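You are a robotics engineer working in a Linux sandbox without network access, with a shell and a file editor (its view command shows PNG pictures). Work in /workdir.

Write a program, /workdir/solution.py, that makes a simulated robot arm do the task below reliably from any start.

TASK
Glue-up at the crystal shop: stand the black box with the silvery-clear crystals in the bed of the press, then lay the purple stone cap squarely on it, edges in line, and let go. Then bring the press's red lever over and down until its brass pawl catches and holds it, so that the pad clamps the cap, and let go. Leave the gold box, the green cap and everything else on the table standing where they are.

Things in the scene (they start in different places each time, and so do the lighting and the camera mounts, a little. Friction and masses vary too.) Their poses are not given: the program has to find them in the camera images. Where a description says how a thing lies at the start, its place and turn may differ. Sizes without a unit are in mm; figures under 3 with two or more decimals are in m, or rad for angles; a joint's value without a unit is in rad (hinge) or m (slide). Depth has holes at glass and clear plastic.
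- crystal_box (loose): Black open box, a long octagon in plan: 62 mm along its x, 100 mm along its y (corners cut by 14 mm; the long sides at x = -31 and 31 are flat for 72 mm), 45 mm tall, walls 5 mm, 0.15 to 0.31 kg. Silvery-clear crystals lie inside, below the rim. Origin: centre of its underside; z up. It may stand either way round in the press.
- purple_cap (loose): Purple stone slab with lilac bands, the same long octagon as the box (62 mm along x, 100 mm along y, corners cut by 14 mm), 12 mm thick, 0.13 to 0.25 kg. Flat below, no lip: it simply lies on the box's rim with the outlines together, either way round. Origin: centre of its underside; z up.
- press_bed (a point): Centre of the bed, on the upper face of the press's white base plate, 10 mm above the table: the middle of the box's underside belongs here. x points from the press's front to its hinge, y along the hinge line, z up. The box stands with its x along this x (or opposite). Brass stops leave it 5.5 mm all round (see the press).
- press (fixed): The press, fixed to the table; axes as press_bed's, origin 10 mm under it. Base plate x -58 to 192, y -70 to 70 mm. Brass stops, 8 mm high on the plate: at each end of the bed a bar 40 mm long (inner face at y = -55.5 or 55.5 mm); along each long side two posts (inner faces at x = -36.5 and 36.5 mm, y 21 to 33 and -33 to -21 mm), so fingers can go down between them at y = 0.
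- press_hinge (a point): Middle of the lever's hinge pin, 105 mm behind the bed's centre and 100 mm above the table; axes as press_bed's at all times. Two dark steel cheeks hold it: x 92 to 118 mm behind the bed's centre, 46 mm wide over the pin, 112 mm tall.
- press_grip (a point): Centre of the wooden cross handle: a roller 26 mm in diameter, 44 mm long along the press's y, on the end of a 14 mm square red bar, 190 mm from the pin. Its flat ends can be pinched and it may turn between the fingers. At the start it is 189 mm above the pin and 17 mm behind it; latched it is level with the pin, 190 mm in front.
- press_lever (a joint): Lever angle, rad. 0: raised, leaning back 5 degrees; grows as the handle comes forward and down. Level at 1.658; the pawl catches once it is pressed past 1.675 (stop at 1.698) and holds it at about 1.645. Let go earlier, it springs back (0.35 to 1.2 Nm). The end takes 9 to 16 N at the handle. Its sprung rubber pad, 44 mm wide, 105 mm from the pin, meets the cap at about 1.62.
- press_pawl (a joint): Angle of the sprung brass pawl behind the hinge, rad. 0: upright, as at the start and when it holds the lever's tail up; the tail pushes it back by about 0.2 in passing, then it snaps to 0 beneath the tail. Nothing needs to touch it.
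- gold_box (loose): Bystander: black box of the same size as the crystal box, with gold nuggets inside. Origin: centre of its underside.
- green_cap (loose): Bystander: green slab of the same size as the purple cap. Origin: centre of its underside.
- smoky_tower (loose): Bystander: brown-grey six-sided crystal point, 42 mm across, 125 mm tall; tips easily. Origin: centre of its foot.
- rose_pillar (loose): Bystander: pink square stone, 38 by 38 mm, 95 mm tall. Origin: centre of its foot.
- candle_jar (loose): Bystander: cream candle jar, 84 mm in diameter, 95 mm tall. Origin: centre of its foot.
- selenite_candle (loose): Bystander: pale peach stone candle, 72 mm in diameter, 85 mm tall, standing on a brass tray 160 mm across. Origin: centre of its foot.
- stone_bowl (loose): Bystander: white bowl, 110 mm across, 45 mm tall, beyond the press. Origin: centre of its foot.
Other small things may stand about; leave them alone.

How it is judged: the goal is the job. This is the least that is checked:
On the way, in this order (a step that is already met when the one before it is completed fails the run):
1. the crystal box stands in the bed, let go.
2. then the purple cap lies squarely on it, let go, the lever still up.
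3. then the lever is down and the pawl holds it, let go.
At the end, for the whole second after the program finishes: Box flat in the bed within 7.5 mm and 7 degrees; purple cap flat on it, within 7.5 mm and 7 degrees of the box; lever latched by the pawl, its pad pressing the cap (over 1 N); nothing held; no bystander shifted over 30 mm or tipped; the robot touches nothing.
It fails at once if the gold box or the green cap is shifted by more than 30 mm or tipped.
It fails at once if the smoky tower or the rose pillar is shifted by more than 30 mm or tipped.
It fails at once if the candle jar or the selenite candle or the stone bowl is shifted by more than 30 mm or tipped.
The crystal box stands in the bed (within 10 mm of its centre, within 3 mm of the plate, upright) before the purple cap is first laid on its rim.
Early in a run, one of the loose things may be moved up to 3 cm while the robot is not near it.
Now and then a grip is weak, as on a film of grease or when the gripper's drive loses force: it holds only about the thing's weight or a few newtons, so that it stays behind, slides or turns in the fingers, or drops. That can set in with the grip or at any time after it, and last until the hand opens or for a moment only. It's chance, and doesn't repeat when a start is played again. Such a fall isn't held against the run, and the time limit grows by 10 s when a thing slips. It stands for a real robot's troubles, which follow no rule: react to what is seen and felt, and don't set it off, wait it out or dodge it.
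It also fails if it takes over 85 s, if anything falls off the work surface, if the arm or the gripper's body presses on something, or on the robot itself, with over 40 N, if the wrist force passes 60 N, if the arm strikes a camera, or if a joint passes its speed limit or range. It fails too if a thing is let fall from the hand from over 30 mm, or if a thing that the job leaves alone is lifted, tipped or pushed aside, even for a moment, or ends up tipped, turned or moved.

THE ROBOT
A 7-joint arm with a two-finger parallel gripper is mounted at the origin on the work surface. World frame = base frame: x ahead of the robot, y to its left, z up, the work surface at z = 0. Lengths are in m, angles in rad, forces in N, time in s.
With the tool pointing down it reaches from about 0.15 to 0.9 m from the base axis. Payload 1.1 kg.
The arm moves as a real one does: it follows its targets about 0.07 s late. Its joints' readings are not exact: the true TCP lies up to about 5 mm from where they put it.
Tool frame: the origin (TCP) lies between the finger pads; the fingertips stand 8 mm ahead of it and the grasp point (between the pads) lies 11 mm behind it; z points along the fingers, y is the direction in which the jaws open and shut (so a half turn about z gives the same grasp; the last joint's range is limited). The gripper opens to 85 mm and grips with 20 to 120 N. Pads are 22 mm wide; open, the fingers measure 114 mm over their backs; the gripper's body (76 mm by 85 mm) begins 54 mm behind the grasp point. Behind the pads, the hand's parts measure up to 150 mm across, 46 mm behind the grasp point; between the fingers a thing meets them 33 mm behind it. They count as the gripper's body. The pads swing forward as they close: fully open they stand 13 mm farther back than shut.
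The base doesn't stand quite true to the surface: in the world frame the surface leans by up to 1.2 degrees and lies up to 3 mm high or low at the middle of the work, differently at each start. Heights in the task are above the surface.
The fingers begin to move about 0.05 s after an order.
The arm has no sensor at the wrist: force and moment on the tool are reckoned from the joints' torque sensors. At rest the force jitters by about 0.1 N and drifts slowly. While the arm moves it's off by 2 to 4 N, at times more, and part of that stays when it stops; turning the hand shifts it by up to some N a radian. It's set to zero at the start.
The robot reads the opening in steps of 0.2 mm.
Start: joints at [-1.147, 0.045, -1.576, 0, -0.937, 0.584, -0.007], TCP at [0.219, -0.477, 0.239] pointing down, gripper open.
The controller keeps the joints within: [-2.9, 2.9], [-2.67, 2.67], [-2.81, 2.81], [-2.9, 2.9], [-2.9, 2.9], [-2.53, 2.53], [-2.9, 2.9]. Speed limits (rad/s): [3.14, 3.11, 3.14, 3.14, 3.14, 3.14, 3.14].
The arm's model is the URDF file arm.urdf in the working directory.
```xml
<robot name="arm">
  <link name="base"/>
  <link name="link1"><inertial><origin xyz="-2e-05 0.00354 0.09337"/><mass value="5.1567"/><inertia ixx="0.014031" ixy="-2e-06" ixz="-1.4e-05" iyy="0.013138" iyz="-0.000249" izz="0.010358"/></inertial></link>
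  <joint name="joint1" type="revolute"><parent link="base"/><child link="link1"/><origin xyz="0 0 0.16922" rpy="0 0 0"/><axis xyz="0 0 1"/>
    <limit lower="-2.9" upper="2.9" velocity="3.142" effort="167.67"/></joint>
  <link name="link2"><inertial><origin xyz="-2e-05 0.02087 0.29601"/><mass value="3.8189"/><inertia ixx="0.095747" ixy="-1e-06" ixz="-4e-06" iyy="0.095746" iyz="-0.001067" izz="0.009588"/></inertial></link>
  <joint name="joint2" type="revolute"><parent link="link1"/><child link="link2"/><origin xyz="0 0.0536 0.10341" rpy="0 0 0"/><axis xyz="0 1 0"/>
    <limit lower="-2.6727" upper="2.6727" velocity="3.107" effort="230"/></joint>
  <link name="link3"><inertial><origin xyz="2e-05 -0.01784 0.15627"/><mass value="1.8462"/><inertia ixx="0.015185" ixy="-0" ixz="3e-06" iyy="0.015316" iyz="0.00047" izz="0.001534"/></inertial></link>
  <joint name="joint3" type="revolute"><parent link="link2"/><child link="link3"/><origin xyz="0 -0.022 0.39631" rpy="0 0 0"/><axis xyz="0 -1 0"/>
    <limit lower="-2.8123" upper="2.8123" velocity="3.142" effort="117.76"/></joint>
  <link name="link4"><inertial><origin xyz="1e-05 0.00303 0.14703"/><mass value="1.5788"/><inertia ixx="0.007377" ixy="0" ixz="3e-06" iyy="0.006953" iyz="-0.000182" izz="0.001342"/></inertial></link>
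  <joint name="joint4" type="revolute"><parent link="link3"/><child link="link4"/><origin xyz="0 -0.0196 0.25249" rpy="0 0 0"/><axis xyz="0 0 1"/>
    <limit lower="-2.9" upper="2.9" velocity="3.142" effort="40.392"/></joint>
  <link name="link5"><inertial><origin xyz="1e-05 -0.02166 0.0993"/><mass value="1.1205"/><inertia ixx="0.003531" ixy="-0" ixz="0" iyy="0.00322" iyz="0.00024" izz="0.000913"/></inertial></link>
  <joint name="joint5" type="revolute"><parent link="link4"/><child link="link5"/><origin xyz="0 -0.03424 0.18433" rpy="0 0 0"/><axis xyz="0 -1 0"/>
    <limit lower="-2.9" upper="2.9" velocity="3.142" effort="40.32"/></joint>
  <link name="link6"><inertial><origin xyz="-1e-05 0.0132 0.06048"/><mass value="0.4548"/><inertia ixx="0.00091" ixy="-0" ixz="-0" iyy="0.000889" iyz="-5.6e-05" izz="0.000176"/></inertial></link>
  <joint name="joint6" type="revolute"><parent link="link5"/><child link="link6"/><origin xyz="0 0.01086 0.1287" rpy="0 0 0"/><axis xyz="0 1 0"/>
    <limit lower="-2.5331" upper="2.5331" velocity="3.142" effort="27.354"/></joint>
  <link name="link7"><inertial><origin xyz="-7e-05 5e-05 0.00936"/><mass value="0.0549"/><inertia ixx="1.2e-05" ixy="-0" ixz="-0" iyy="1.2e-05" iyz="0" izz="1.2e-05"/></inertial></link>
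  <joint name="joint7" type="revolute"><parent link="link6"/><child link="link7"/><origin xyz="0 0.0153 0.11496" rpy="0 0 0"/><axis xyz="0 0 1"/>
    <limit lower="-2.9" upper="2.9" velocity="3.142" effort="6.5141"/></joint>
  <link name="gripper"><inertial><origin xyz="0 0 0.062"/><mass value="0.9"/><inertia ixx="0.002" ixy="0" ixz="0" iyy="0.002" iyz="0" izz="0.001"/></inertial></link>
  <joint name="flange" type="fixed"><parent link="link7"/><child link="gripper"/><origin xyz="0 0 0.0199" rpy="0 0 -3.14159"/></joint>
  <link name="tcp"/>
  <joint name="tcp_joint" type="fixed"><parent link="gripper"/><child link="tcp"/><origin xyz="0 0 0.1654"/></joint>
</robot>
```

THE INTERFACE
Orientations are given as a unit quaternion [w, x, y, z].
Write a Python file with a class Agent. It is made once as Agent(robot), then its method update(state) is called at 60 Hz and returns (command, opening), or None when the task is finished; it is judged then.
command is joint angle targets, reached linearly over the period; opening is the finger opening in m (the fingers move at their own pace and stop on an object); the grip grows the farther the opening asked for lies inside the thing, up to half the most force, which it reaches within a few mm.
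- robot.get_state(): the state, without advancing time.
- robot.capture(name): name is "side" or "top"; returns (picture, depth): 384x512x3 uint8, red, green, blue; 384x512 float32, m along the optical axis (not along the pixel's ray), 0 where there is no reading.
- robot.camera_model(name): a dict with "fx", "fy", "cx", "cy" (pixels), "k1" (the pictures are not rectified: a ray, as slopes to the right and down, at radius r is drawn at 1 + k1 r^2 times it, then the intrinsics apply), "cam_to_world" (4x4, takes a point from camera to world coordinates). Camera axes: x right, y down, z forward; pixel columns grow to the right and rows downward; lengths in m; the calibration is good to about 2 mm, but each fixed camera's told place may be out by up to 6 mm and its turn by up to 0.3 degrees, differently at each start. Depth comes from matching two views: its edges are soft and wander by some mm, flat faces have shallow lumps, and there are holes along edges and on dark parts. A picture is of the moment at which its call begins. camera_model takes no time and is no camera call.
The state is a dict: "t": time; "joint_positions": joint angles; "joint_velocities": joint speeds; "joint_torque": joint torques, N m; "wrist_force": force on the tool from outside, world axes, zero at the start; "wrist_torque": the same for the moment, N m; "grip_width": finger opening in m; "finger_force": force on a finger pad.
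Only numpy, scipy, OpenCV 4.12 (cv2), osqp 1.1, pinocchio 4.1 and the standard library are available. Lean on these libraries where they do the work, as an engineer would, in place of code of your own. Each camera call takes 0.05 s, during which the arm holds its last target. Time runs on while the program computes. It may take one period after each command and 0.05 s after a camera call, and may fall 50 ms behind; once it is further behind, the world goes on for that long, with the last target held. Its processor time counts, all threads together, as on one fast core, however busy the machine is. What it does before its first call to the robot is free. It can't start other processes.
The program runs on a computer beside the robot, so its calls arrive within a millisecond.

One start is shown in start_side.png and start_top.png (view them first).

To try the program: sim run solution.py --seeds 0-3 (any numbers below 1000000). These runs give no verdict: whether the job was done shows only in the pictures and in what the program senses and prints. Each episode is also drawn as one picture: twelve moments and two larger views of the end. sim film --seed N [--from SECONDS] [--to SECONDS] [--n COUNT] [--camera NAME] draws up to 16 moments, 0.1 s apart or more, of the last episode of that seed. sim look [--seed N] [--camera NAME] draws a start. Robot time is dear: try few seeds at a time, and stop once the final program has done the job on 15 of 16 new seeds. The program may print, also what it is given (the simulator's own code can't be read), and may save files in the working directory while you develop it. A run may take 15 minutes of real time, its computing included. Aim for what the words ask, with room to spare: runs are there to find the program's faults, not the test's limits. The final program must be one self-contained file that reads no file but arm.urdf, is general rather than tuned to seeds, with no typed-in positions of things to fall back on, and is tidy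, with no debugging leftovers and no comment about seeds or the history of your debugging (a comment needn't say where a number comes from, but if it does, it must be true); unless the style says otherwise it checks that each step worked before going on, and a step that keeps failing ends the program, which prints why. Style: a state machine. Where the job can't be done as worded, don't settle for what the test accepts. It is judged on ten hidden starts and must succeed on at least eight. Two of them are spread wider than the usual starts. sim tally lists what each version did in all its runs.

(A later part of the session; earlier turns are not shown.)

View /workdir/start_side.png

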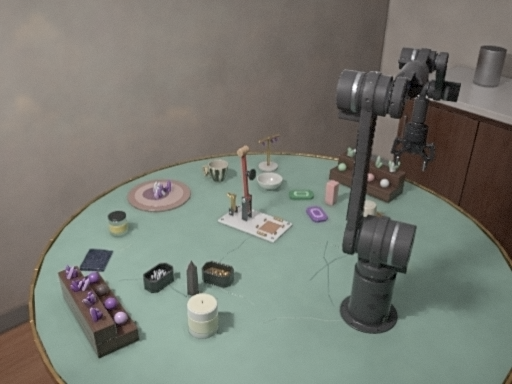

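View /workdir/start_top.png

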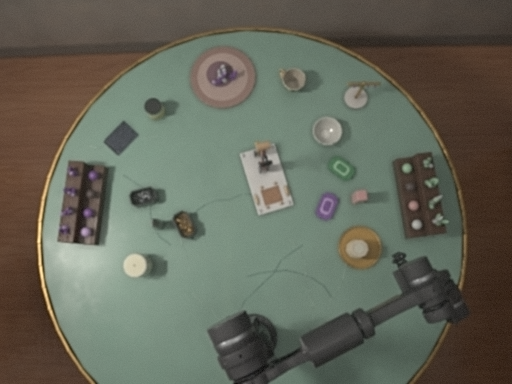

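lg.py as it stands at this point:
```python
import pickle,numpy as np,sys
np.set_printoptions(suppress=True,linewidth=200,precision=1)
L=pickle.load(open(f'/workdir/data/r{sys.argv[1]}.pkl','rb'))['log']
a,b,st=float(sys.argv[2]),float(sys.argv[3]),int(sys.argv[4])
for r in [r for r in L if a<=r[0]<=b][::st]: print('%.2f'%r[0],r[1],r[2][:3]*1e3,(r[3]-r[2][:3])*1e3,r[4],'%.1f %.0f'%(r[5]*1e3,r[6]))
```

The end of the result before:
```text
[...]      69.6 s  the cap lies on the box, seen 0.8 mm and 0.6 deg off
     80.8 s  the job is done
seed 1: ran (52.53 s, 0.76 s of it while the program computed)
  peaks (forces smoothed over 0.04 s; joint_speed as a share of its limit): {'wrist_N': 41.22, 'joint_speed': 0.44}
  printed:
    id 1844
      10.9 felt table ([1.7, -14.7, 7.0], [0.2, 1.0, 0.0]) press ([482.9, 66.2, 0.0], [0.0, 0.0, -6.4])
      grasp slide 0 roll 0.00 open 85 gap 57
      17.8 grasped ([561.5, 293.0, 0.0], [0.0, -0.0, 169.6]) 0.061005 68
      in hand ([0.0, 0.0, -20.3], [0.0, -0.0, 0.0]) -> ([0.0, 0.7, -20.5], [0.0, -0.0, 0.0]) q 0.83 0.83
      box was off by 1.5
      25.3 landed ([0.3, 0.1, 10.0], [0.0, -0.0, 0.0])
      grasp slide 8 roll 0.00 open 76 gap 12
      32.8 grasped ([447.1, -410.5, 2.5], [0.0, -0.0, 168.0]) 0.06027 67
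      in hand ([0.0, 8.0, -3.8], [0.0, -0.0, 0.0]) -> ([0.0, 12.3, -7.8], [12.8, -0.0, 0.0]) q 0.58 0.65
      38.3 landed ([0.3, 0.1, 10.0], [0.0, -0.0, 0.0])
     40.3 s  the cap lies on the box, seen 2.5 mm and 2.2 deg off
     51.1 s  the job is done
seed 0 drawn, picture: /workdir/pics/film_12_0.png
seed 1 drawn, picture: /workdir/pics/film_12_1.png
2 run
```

```bash
cd /workdir; python3 ov.py 2291 1844
```

View /workdir/pics/t.png

View /workdir/pics/film_12_1.png

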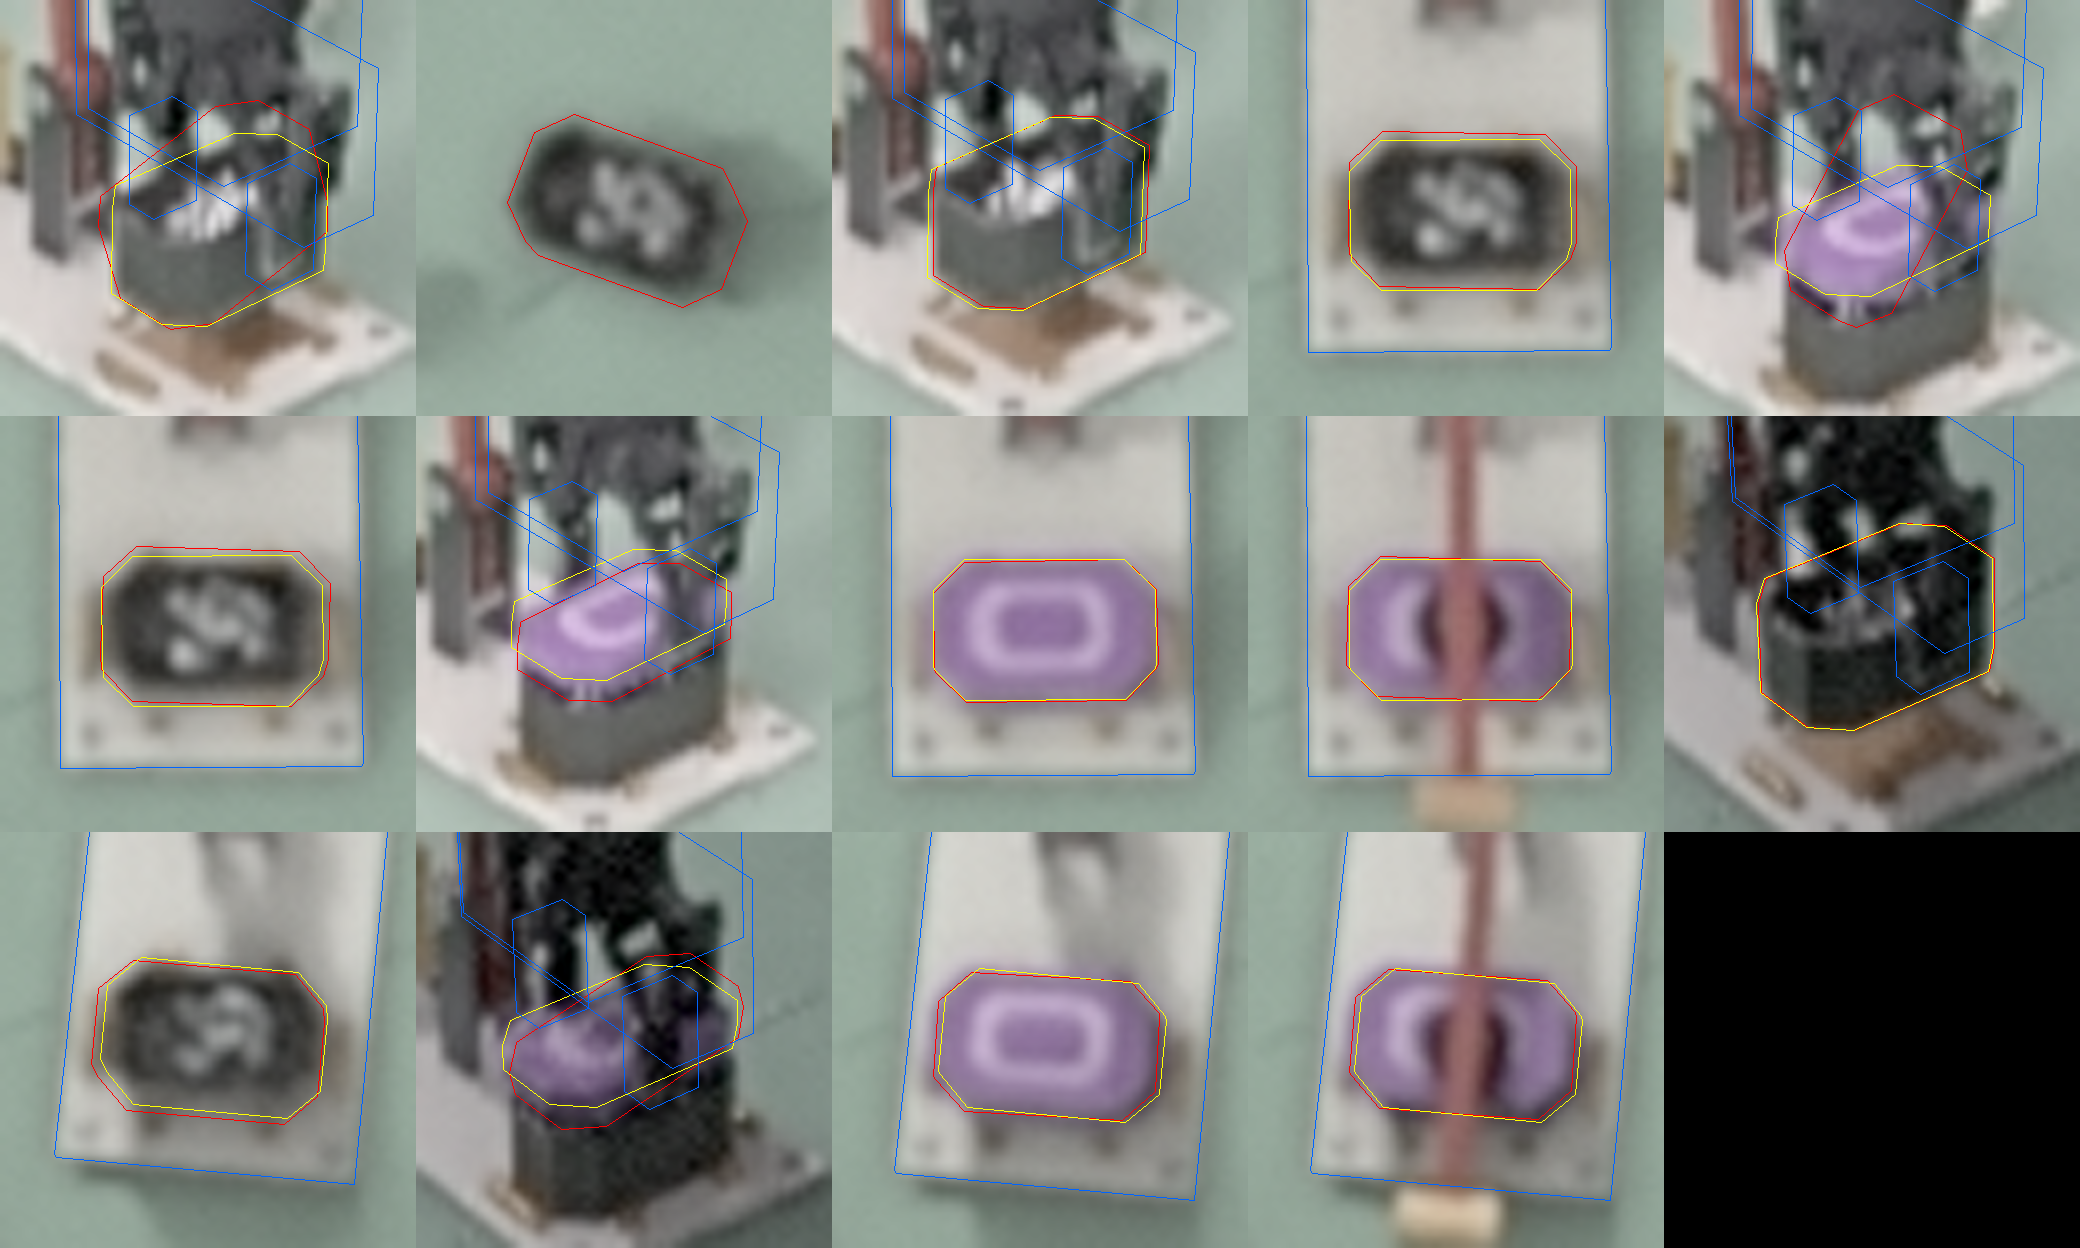

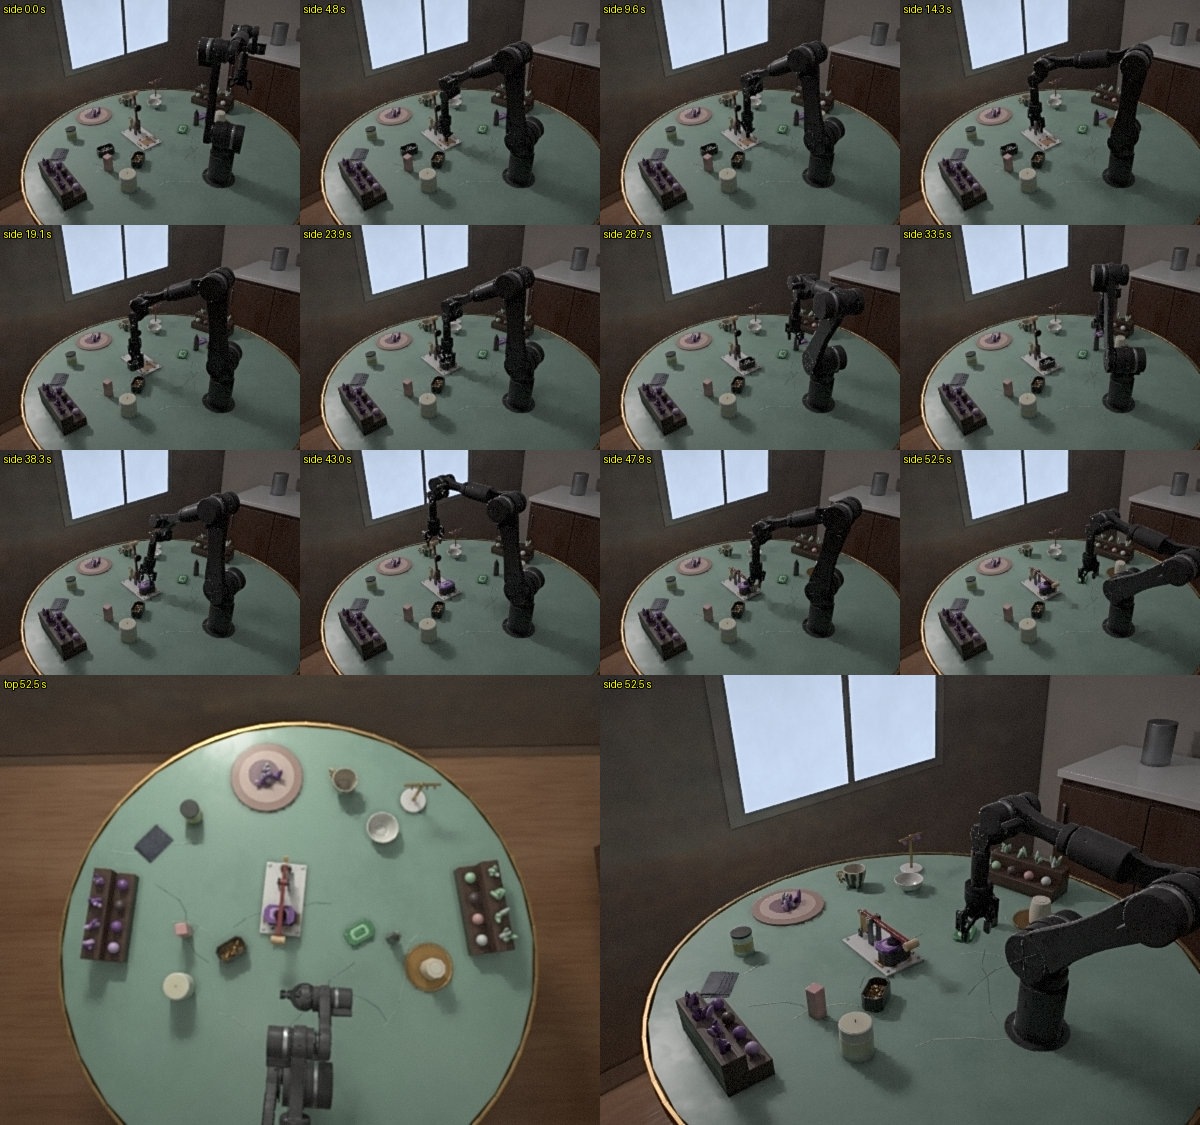

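```bash
cd /workdir; cat > pk.py <<'E'
import pickle,numpy as np,sys,itertools
np.set_printoptions(suppress=True,linewidth=200,precision=1)
for id in sys.argv[1:]:
    L=pickle.load(open(f'/workdir/data/r{id}.pkl','rb'))['log'];o=[]
    for tag,g in itertools.groupby(L,lambda r:r[1]):
        g=list(g);F=np.linalg.norm([r[4] for r in g],axis=1);o.append('%s %.1f (%.0fN@%.1f)'%(tag,g[-1][0]-g[0][0],F.max(),g[F.argmax()][0]))
    print(id,'; '.join(o))
E
python3 pk.py 2291 1844; python3 lg.py 1844 43.6 49.6 5
```

```text
2291 feel_bed 10.4 (16N@5.0); inspect 2.3 (6N@11.8); grasp 4.5 (47N@17.1); carry 2.2 (7N@17.6); set_down 0.9 (4N@19.8); recover 3.1 (28N@20.4); inspect 2.0 (7N@24.6); grasp 4.5 (40N@30.0); carry 2.2 (7N@30.4); set_down 5.1 (18N@37.0); inspect 2.5 (6N@38.9); grasp 6.0 (44N@45.7); carry 3.4 (15N@48.5); recover 4.5 (15N@51.1); inspect 2.6 (15N@56.2); grasp 5.4 (43N@61.7); carry 3.4 (15N@64.6); set_down 2.1 (15N@65.8); inspect 2.2 (15N@68.3); grasp_lever 3.3 (22N@72.8); press_lever 6.3 (51N@77.7); check_latch 1.5 (9N@80.5)
1844 feel_bed 10.8 (25N@5.3); inspect 2.1 (5N@12.8); grasp 4.7 (49N@17.7); carry 2.4 (5N@19.7); set_down 5.1 (23N@24.9); inspect 2.3 (4N@26.5); grasp 5.1 (37N@32.6); carry 3.9 (6N@33.6); set_down 1.6 (5N@37.3); inspect 2.0 (4N@39.9); grasp_lever 3.3 (25N@43.5); press_lever 6.1 (42N@48.2); check_latch 1.4 (9N@50.4)
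43.61 press_lever [603.7  52.6 278.3] [-0.   1.   0.8] [-2.6  1.5 15.1] 43.1 64
43.69 press_lever [602.1  52.8 278.4] [1.5 0.8 0.7] [-2.   1.4 13.1] 43.1 64
43.77 press_lever [598.5  53.2 277.8] [5.  0.3 1.3] [4.4 1.8 5.5] 43.1 63
43.86 press_lever [593.   53.9 277.6] [ 8.8 -0.2  1.7] [6.7 1.4 7.3] 43.1 63
43.94 press_lever [585.5  54.8 277. ] [13.  -0.7  2.5] [8.6 0.4 5.7] 43.1 63
44.02 press_lever [576.1  55.9 276.1] [16.8 -1.1  3.5] [10.5  0.2  8.7] 43.1 63
44.11 press_lever [565.3  57.1 274.7] [18.7 -1.3  4.8] [10.2  0.1 11.4] 43.1 64
44.19 press_lever [554.4  58.4 272.9] [18.7 -1.2  6. ] [ 9.3  1.3 11.9] 43.1 64
44.27 press_lever [543.7  59.6 270.3] [18.3 -1.2  7.2] [ 8.9  1.4 11.5] 43.1 64
44.36 press_lever [533.1  60.9 267.3] [18.1 -1.2  8.2] [ 6.7  1.  15.8] 43.1 65
44.44 press_lever [522.6  62.  263.8] [17.8 -1.1  9.2] [ 5.4  1.8 17.8] 43.1 66
44.52 press_lever [512.4  63.2 259.7] [17.2 -1.  10. ] [ 4.8  0.4 17.7] 43.1 66
44.61 press_lever [502.4  64.3 255. ] [16.5 -0.9 10.8] [ 3.7  2.1 18.6] 43.1 67
44.69 press_lever [492.7  65.4 249.8] [15.7 -0.8 11.5] [ 2.1  2.2 20.3] 43.1 67
44.77 press_lever [483.4  66.5 243.9] [14.7 -0.7 12. ] [-0.9  3.1 21.9] 43.1 68
44.86 press_lever [474.2  67.6 237.8] [13.7 -0.7 12.3] [-1.9  2.4 24.4] 43.1 69
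44.94 press_lever [465.4  68.6 231.1] [12.8 -0.7 12.3] [-2.1  3.6 24.5] 43.1 69
45.02 press_lever [457.1  69.7 223.9] [11.8 -0.6 12.4] [-3.5  3.6 22. ] 43.1 69
45.11 press_lever [449.2  70.6 216.2] [10.7 -0.6 12.5] [-5.   3.7 20.1] 43.1 70
45.19 press_lever [441.7  71.6 208. ] [ 9.8 -0.6 12.4] [-5.3  4.8 20.4] 43.1 70
45.27 press_lever [434.7  72.5 199.5] [ 8.8 -0.7 12.4] [-5.   4.7 20. ] 43.1 71
45.36 press_lever [428.4  73.3 190.4] [ 7.9 -0.6 12.5] [-3.8  5.5 18.3] 43.1 71
45.44 press_lever [422.6  74.  181. ] [ 6.9 -0.6 12.5] [-4.5  5.8 17.6] 43.1 72
45.52 press_lever [417.4  74.6 171.2] [ 5.9 -0.6 12.5] [-6.7  4.9 15.6] 43.1 72
45.61 press_lever [412.7  75.2 161.2] [ 5.  -0.5 12.4] [-7.   4.2 16.7] 43.1 72
45.69 press_lever [408.6  75.7 150.9] [ 4.2 -0.5 12.4] [-7.2  3.2 15.6] 43.1 73
45.77 press_lever [405.1  76.1 140.4] [ 3.3 -0.5 12.4] [-6.5  3.2 15. ] 43.1 73
45.86 press_lever [402.3  76.4 129.7] [ 2.6 -0.4 12.6] [-7.8  3.8 14.7] 43.1 74
45.94 press_lever [400.   76.8 119.8] [ 2.1 -0.5 12.8] [-8.1  4.3 14.8] 43.1 74
46.02 press_lever [398.5  76.9 111.4] [ 1.4 -0.5 11.8] [-9.  2. 12.] 43.1 74
46.11 press_lever [397.5  77.1 104.6] [ 0.8 -0.5 10.2] [-8.3  4.1 11.3] 43.1 75
46.19 press_lever [397.   77.2  99.4] [ 0.3 -0.4  8.4] [-8.   1.  10.9] 43.1 75
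46.27 press_lever [396.7  77.2  95.7] [ 0.  -0.4  6.7] [-8.2  2.2 12.2] 43.1 75
46.36 press_lever [396.5  77.2  93.8] [-0.1 -0.4  4.9] [-7.1  1.6 12.5] 43.1 75
46.44 press_lever [396.4  77.2  92.7] [-0.2 -0.4  4.1] [-7.3  1.9 12.8] 43.1 75
46.52 press_lever [396.3  77.2  91.6] [-0.1 -0.4  4.2] [-7.3  1.4 12.4] 43.1 75
46.61 press_lever [396.2  77.2  90.5] [-0.1 -0.4  4.3] [-7.7  1.1 12.1] 43.1 75
46.69 press_lever [396.1  77.2  89.4] [-0.  -0.4  4.3] [-6.9  1.4 11.8] 43.1 75
46.77 press_lever [396.   77.2  88.3] [-0.  -0.4  4.3] [-6.6  1.7 12. ] 43.1 75
46.86 press_lever [396.   77.2  87.2] [-0.1 -0.4  4.3] [-6.5  1.7 12.4] 43.1 76
46.94 press_lever [396.   77.2  86.1] [-0.1 -0.4  4.4] [-7.1  1.9 13.1] 43.1 76
47.02 press_lever [395.9  77.2  84.9] [-0.1 -0.4  4.4] [-7.3  1.6 13.6] 43.1 76
47.11 press_lever [395.9  77.2  83.8] [-0.  -0.4  4.4] [-7.1  1.8 13.2] 43.1 76
47.19 press_lever [395.8  77.2  82.7] [-0.  -0.4  4.4] [-7.5  1.7 13.3] 43.1 76
47.27 press_lever [395.7  77.2  81.6] [ 0.  -0.4  4.4] [-7.2  1.6 12.8] 43.1 76
47.36 press_lever [395.7  77.2  80.5] [ 0.1 -0.4  4.4] [-7.5  1.2 12.3] 43.1 76
47.44 press_lever [395.6  77.2  79.4] [ 0.2 -0.4  4.5] [-7.7  1.  13.3] 43.1 76
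47.52 press_lever [395.5  77.2  78.3] [ 0.3 -0.4  4.6] [-8.   0.8 15.2] 43.1 76
47.61 press_lever [395.4  77.1  77.2] [ 0.4 -0.4  4.8] [-7.6  0.6 15.6] 43.1 76
47.69 press_lever [395.3  77.1  76. ] [ 0.5 -0.4  4.9] [-7.8  0.7 16.7] 43.1 76
47.77 press_lever [395.3  77.1  74.9] [ 0.5 -0.3  4.9] [-7.3  1.3 16.9] 43.1 77
47.86 press_lever [395.3  77.1  73.8] [ 0.6 -0.3  5. ] [-7.4  1.3 17.6] 43.1 77
47.94 press_lever [395.3  77.1  72.7] [ 0.5 -0.3  5. ] [-6.8  1.4 17.9] 43.1 77
48.02 press_lever [395.4  77.1  71.6] [ 0.5 -0.3  5.1] [-6.6  1.2 18.3] 43.1 77
48.11 press_lever [395.3  77.   70.5] [ 0.6 -0.3  5.5] [-11.5   0.9  36.4] 43.1 79
48.19 press_lever [394.6  77.   71.5] [ 1.3 -0.2  4.5] [-13.1   0.8  39.8] 43.1 79
48.27 press_lever [393.9  76.9  73. ] [ 2.  -0.2  3. ] [-12.7   0.8  37. ] 43.1 79
48.36 press_lever [393.6  76.9  74.6] [ 2.3 -0.2  1.6] [-3.3  1.5 17.8] 43.1 77
48.44 press_lever [393.5  76.9  75.2] [ 2.4 -0.2  1.5] [-6.   1.4 15.9] 43.1 77
48.52 press_lever [393.5  76.9  75.2] [2.1 0.2 1.1] [4.3 4.6 1.7] 53.9 0
48.61 press_lever [393.5  76.9  75.2] [1.4 0.2 0.6] [3.3 4.7 1.3] 66.2 0
48.69 press_lever [393.5  76.9  75.2] [1.  0.2 0.3] [3.2 4.9 1.2] 72.0 0
48.77 press_lever [393.5  76.9  75.2] [0.9 0.2 0.1] [3.3 5.  1.3] 72.0 0
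48.86 press_lever [393.5  76.9  75.3] [0.8 0.2 0. ] [3.4 4.9 1.3] 72.0 0
48.94 press_lever [393.5  76.9  76.6] [ 0.7  0.1 -1.3] [3.4 4.7 1.5] 72.0 0
49.02 press_lever [393.5  76.9  81.1] [ 0.1  0.1 -5.5] [3.9 4.3 1.3] 72.0 0
49.11 press_lever [393.5  76.9  88.6] [ -2.3  -0.3 -10.3] [ 3.6  4.5 -0.3] 72.0 0
49.19 press_lever [393.5  76.9  96.9] [ -2.8  -0.3 -11.1] [ 2.9  4.5 -0.7] 72.0 0
49.27 press_lever [393.5  76.9 105.2] [-1.1  0.1 -9.4] [ 1.9  5.5 -0.5] 72.0 0
49.36 press_lever [393.5  76.9 113.5] [-0.2  0.3 -8.1] [ 2.8  3.9 -1.5] 72.0 0
49.44 press_lever [393.5  76.9 120.5] [ 0.1  0.4 -6.5] [ 2.6  3.8 -1.5] 72.0 0
49.52 press_lever [393.5  76.9 124.3] [ 0.4  0.5 -3.1] [ 2.7  3.4 -0.7] 72.0 0
```

```bash
cd /workdir; python3 lg.py 1844 17.1 18.1 1;python3 lg.py 1844 32.3 33 2; python3 lg.py 1844 43.0 43.7 2
```

```text
17.11 grasp [561.5 293.   20.3] [-0.7 -0.4 -1.3] [-3.7 -0.1  1.7] 85.0 0
17.12 grasp [561.5 293.   20.3] [-0.7 -0.4 -1.3] [-3.8 -0.   1.7] 85.0 0
17.14 grasp [561.5 293.   20.3] [-0.7 -0.4 -1.3] [-3.7 -0.1  1.6] 85.0 0
17.16 grasp [561.5 293.   20.3] [-0.7 -0.4 -1.3] [-3.7 -0.1  1.7] 85.0 0
17.18 grasp [561.5 293.   20.3] [-0.7 -0.4 -1.3] [-3.7 -0.1  1.6] 85.0 0
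17.19 grasp [561.5 293.   20.3] [-0.7 -0.4 -1.3] [-3.7 -0.   1.6] 85.0 0
17.21 grasp [561.5 293.   20.3] [-0.7 -0.4 -1.3] [-3.8  0.   1.7] 85.0 0
17.23 grasp [561.5 293.   20.3] [-0.7 -0.4 -1.3] [-3.8 -0.   1.6] 85.0 0
17.24 grasp [561.5 293.   20.3] [-0.7 -0.4 -1.3] [-3.7 -0.   1.6] 85.0 0
17.26 grasp [561.5 293.   20.3] [-0.7 -0.4 -1.3] [-3.8 -0.1  1.6] 85.0 0
17.27 grasp [561.5 293.   20.3] [-0.7 -0.4 -1.3] [-3.8 -0.   1.8] 85.0 0
17.29 grasp [561.5 293.   20.3] [-0.7 -0.4 -1.3] [-3.7 -0.1  1.6] 85.0 0
17.31 grasp [561.5 293.   20.3] [-0.7 -0.4 -1.3] [-3.7 -0.   1.6] 85.0 0
17.32 grasp [561.5 293.   20.3] [-0.7 -0.4 -1.3] [-3.8 -0.   1.6] 85.0 0
17.34 grasp [561.5 293.   20.3] [-0.7 -0.4 -1.3] [-3.7 -0.1  1.5] 85.0 0
17.36 grasp [561.5 293.   20.3] [-0.7 -0.4 -1.3] [-3.7 -0.1  1.7] 85.0 0
17.38 grasp [561.5 293.   20.3] [-0.7 -0.4 -1.3] [-3.7 -0.1  1.6] 85.0 0
17.39 grasp [561.5 293.   20.3] [-0.7 -0.4 -1.3] [-3.7 -0.1  1.6] 85.0 0
17.41 grasp [561.5 293.   20.3] [-0.7 -0.4 -1.3] [-3.8 -0.   1.6] 85.0 0
17.43 grasp [561.5 293.   20.3] [-0.7 -0.4 -1.3] [-3.7 -0.1  1.6] 85.0 0
17.44 grasp [561.5 293.   20.3] [-0.7 -0.4 -1.3] [-3.7 -0.1  1.6] 85.0 0
17.46 grasp [561.5 293.   20.3] [-0.7 -0.4 -1.3] [-3.7 -0.1  1.7] 85.0 0
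17.48 grasp [561.5 293.   20.3] [-0.7 -0.4 -1.3] [-3.8  0.   1.7] 85.0 0
17.49 grasp [561.5 293.   20.3] [-0.7 -0.4 -1.3] [-3.7 -0.1  1.6] 85.0 0
17.51 grasp [561.5 293.   20.3] [-0.7 -0.4 -1.3] [-3.7 -0.1  1.4] 83.5 0
17.52 grasp [561.5 293.   20.3] [-0.7 -0.4 -1.3] [-3.7 -0.1  1.5] 81.6 0
17.54 grasp [561.5 293.   20.3] [-0.7 -0.4 -1.3] [-3.8 -0.1  1.6] 79.4 0
17.56 grasp [561.5 293.   20.3] [-0.7 -0.4 -1.3] [-3.8 -0.1  1.6] 77.2 0
17.57 grasp [561.5 293.   20.3] [-0.7 -0.4 -1.3] [-3.8 -0.   1.6] 75.0 0
17.59 grasp [561.5 293.   20.3] [-0.7 -0.4 -1.3] [-4.3 -0.7  4.3] 72.8 2
17.61 grasp [561.5 293.   20.3] [-0.5 -0.3 -1.2] [-2.3  0.2  2. ] 70.6 0
17.62 grasp [561.5 293.   20.3] [-0.5 -0.2 -1.2] [-3.1  0.6  2.1] 68.1 0
17.64 grasp [561.5 293.   20.3] [-0.5 -0.3 -1.2] [-3.8 -0.2  1.8] 65.9 0
17.66 grasp [561.5 293.   20.3] [-0.5 -0.3 -1.2] [-3.4 -0.1  1.9] 63.5 0
17.68 grasp [561.5 293.   20.3] [-0.5 -0.2 -1. ] [-11.7  -2.9  47.8] 61.2 53
17.69 grasp [561.5 293.   20.3] [ 0.1  0.  -0.7] [-2.6  1.3  2.1] 61.0 68
17.71 grasp [561.5 293.   20.3] [ 0.1  0.  -0.8] [-4.9  0.2 -1.1] 61.0 68
17.73 grasp [561.5 293.   20.3] [ 0.2  0.1 -0.7] [-3.2  0.8 -0.3] 61.0 68
17.74 grasp [561.5 293.   20.3] [ 0.1  0.  -0.8] [-3.9  0.8 -0.5] 61.0 68
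17.76 grasp [561.5 293.   20.3] [ 0.1  0.  -0.8] [-4.6  0.2 -0.8] 61.0 68
17.77 grasp [561.5 293.   20.3] [ 0.2  0.1 -0.7] [-3.3  1.1 -0.8] 61.0 68
17.79 carry [561.5 293.   20.3] [ 0.1  0.  -0.8] [-4.   0.9 -0.6] 61.0 68
17.81 carry [561.5 293.   20.3] [ 0.1  0.  -0.8] [-4.1  0.7 -0.5] 61.0 68
17.82 carry [561.5 293.   20.3] [ 0.1  0.1 -0.8] [-3.6  1.  -0.9] 61.0 68
17.84 carry [561.5 293.   20.4] [ 0.1  0.  -0.8] [-3.6  1.  -0.7] 61.0 68
17.86 carry [561.5 293.   20.4] [ 0.1  0.  -0.8] [-3.7  0.9 -0.7] 61.0 68
17.88 carry [561.5 293.   20.5] [ 0.1  0.1 -0.9] [-3.7  0.8 -0.8] 61.0 68
17.89 carry [561.5 293.   20.7] [ 0.1  0.1 -1.1] [-3.6  0.9 -0.7] 61.0 68
17.91 carry [561.5 293.   20.9] [ 0.1  0.  -1.4] [-3.6  0.9 -0.7] 61.0 68
17.93 carry [561.5 293.   21.3] [ 0.1  0.1 -1.7] [-3.6  0.9 -0.7] 61.0 68
17.94 carry [561.5 293.   21.8] [ 0.1  0.1 -2.2] [-3.6  0.9 -0.9] 61.0 68
17.96 carry [561.5 293.   22.5] [ 0.1  0.1 -2.9] [-3.8  0.9 -1.6] 61.0 68
17.98 carry [561.5 293.   23.3] [ 0.2  0.1 -3.6] [-3.9  0.9 -1.6] 61.0 68
17.99 carry [561.5 293.   24.3] [ 0.2  0.1 -4.4] [-3.9  0.9 -1.6] 61.0 68
18.01 carry [561.5 293.   25.5] [ 0.3  0.1 -5.3] [-3.6  1.1 -1.8] 61.0 68
18.02 carry [561.5 293.   26.8] [ 0.3  0.1 -6.3] [-3.6  1.1 -1.9] 61.0 68
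18.04 carry [561.5 293.   28.3] [ 0.2  0.1 -7.3] [-3.1  1.2 -2.3] 61.0 68
18.06 carry [561.5 293.   29.8] [-0.   0.  -8.2] [-2.9  0.8 -2.6] 61.0 68
18.07 carry [561.5 293.   31.5] [-0.4 -0.1 -9.1] [-3.7  1.1 -2.4] 61.0 68
18.09 carry [561.5 293.   33.2] [-0.7 -0.3 -9.8] [-3.2  0.8 -2.9] 61.0 68
32.31 grasp [ 448.8 -402.7    6.4] [-1.   0.9 -2.1] [-2.8 -0.3 -0.2] 76.0 0
32.34 grasp [ 448.8 -402.7    6.4] [-1.   0.9 -1.9] [-2.8 -0.1 -0.5] 76.0 0
32.38 grasp [ 448.8 -402.7    6.4] [-1.   0.9 -1.7] [-2.9  0.1 -0.4] 76.0 0
32.41 grasp [ 448.8 -402.7    6.4] [-0.9  0.8 -1.5] [-2.8  0.2 -0.3] 76.0 0
32.44 grasp [ 448.8 -402.7    6.4] [-0.7  0.7 -1.2] [-2.9  0.2  0.1] 76.0 0
32.48 grasp [ 448.8 -402.7    6.4] [-0.6  0.5 -1. ] [-3.   0.1  0.2] 76.0 0
32.51 grasp [ 448.8 -402.7    6.4] [-0.4  0.4 -0.8] [-3.4  0.2  0.1] 76.0 0
32.54 grasp [ 448.8 -402.7    6.4] [-0.3  0.3 -0.6] [-3.5  0.1 -0.1] 74.5 0
32.58 grasp [ 448.8 -402.7    6.4] [-0.2  0.2 -0.5] [-3.4  0.1 -0.3] 70.3 0
32.61 grasp [ 448.8 -402.7    6.4] [-0.2  0.2 -0.4] [-3.6 -0.  -0.1] 65.7 0
32.64 grasp [ 448.8 -402.7    6.4] [-0.2  0.1 -0.1] [-6.8  4.4 35.9] 61.0 40
32.67 grasp [ 448.8 -402.7    6.4] [-0.1 -0.   0.4] [-4.6  1.1 -4. ] 60.3 67
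32.71 grasp [ 448.8 -402.7    6.4] [ 0.  -0.1  0.6] [-2.8 -0.6 -0.7] 60.3 67
32.74 grasp [ 448.8 -402.7    6.4] [-0.1 -0.   0.5] [-4.   0.2 -2.2] 60.3 67
32.77 carry [ 448.8 -402.7    6.4] [-0.1 -0.1  0.5] [-3.7 -0.2 -1.3] 60.3 67
32.81 carry [ 448.8 -402.7    6.4] [-0.1 -0.1  0.5] [-3.5  0.2 -1.9] 60.3 67
32.84 carry [ 448.8 -402.7    6.4] [-0.1 -0.1  0.4] [-3.6  0.1 -1.8] 60.3 67
32.88 carry [ 448.8 -402.7    6.7] [-0.1 -0.1  0.2] [-3.6 -0.1 -1.5] 60.3 67
32.91 carry [ 448.8 -402.7    7.5] [-0.1 -0.1 -0.6] [-3.5  0.1 -1.8] 60.3 67
32.94 carry [ 448.8 -402.7    8.8] [-0.1 -0.1 -1.9] [-3.2 -0.  -1.5] 60.3 67
32.98 carry [ 448.8 -402.7   10.9] [-0.1 -0.  -3.8] [-3.4 -0.2 -1.8] 60.3 67
43.01 grasp_lever [603.7  52.6 278.3] [-0.9 -0.3  1.1] [ 1.3  4.9 -0.3] 72.0 0
43.04 grasp_lever [603.7  52.6 278.3] [-0.8 -0.2  0.5] [ 1.2  4.7 -0.1] 72.0 0
43.08 grasp_lever [603.7  52.6 278.3] [-0.7 -0.2  0.3] [ 1.   4.6 -0.2] 72.0 0
43.11 grasp_lever [603.7  52.6 278.3] [-0.5 -0.2  0.3] [1.  4.8 0.2] 72.0 0
43.14 grasp_lever [603.7  52.6 278.3] [-0.4 -0.1  0.3] [1.  4.8 0.2] 72.0 0
43.17 grasp_lever [603.7  52.6 278.3] [-0.3 -0.1  0.4] [1.  5.  0.4] 72.0 0
43.21 grasp_lever [603.7  52.6 278.3] [-0.3 -0.1  0.3] [1.  5.  0.1] 72.0 0
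43.24 grasp_lever [603.7  52.6 278.3] [-0.3 -0.1  0.4] [0.9 4.9 0.2] 72.0 0
43.27 grasp_lever [603.7  52.6 278.3] [-0.3 -0.1  0.4] [0.9 5.  0.1] 70.6 0
43.31 grasp_lever [603.7  52.6 278.3] [-0.3 -0.1  0.3] [ 0.9  5.  -0. ] 66.2 0
43.34 grasp_lever [603.7  52.6 278.3] [-0.3 -0.1  0.4] [0.9 5.  0.1] 61.5 0
43.38 grasp_lever [603.7  52.6 278.3] [-0.3 -0.1  0.3] [0.9 4.9 0.1] 56.6 0
43.41 grasp_lever [603.7  52.6 278.3] [-0.3 -0.   0.4] [1.  5.  0.1] 51.7 0
43.44 grasp_lever [603.7  52.6 278.3] [-0.3 -0.   0.3] [1.  5.1 0. ] 46.6 0
43.48 grasp_lever [603.7  52.6 278.3] [-0.1  0.9  0.8] [-2.6  4.7  8.1] 43.1 62
43.51 grasp_lever [603.7  52.6 278.3] [-0.1  1.   0.8] [-2.5  0.8 11.8] 43.1 64
43.54 grasp_lever [603.7  52.6 278.3] [-0.1  1.   0.8] [-2.5  1.3 13.8] 43.1 64
43.58 grasp_lever [603.7  52.6 278.3] [-0.1  1.   0.8] [-2.6  1.4 14.7] 43.1 64
43.61 press_lever [603.7  52.6 278.3] [-0.   1.   0.8] [-2.6  1.5 15.1] 43.1 64
43.64 press_lever [603.3  52.6 278.3] [0.4 0.9 0.7] [-2.6  1.5 15.2] 43.1 64
43.67 press_lever [602.6  52.7 278.4] [1.1 0.8 0.7] [-2.7  1.5 15.2] 43.1 64
```

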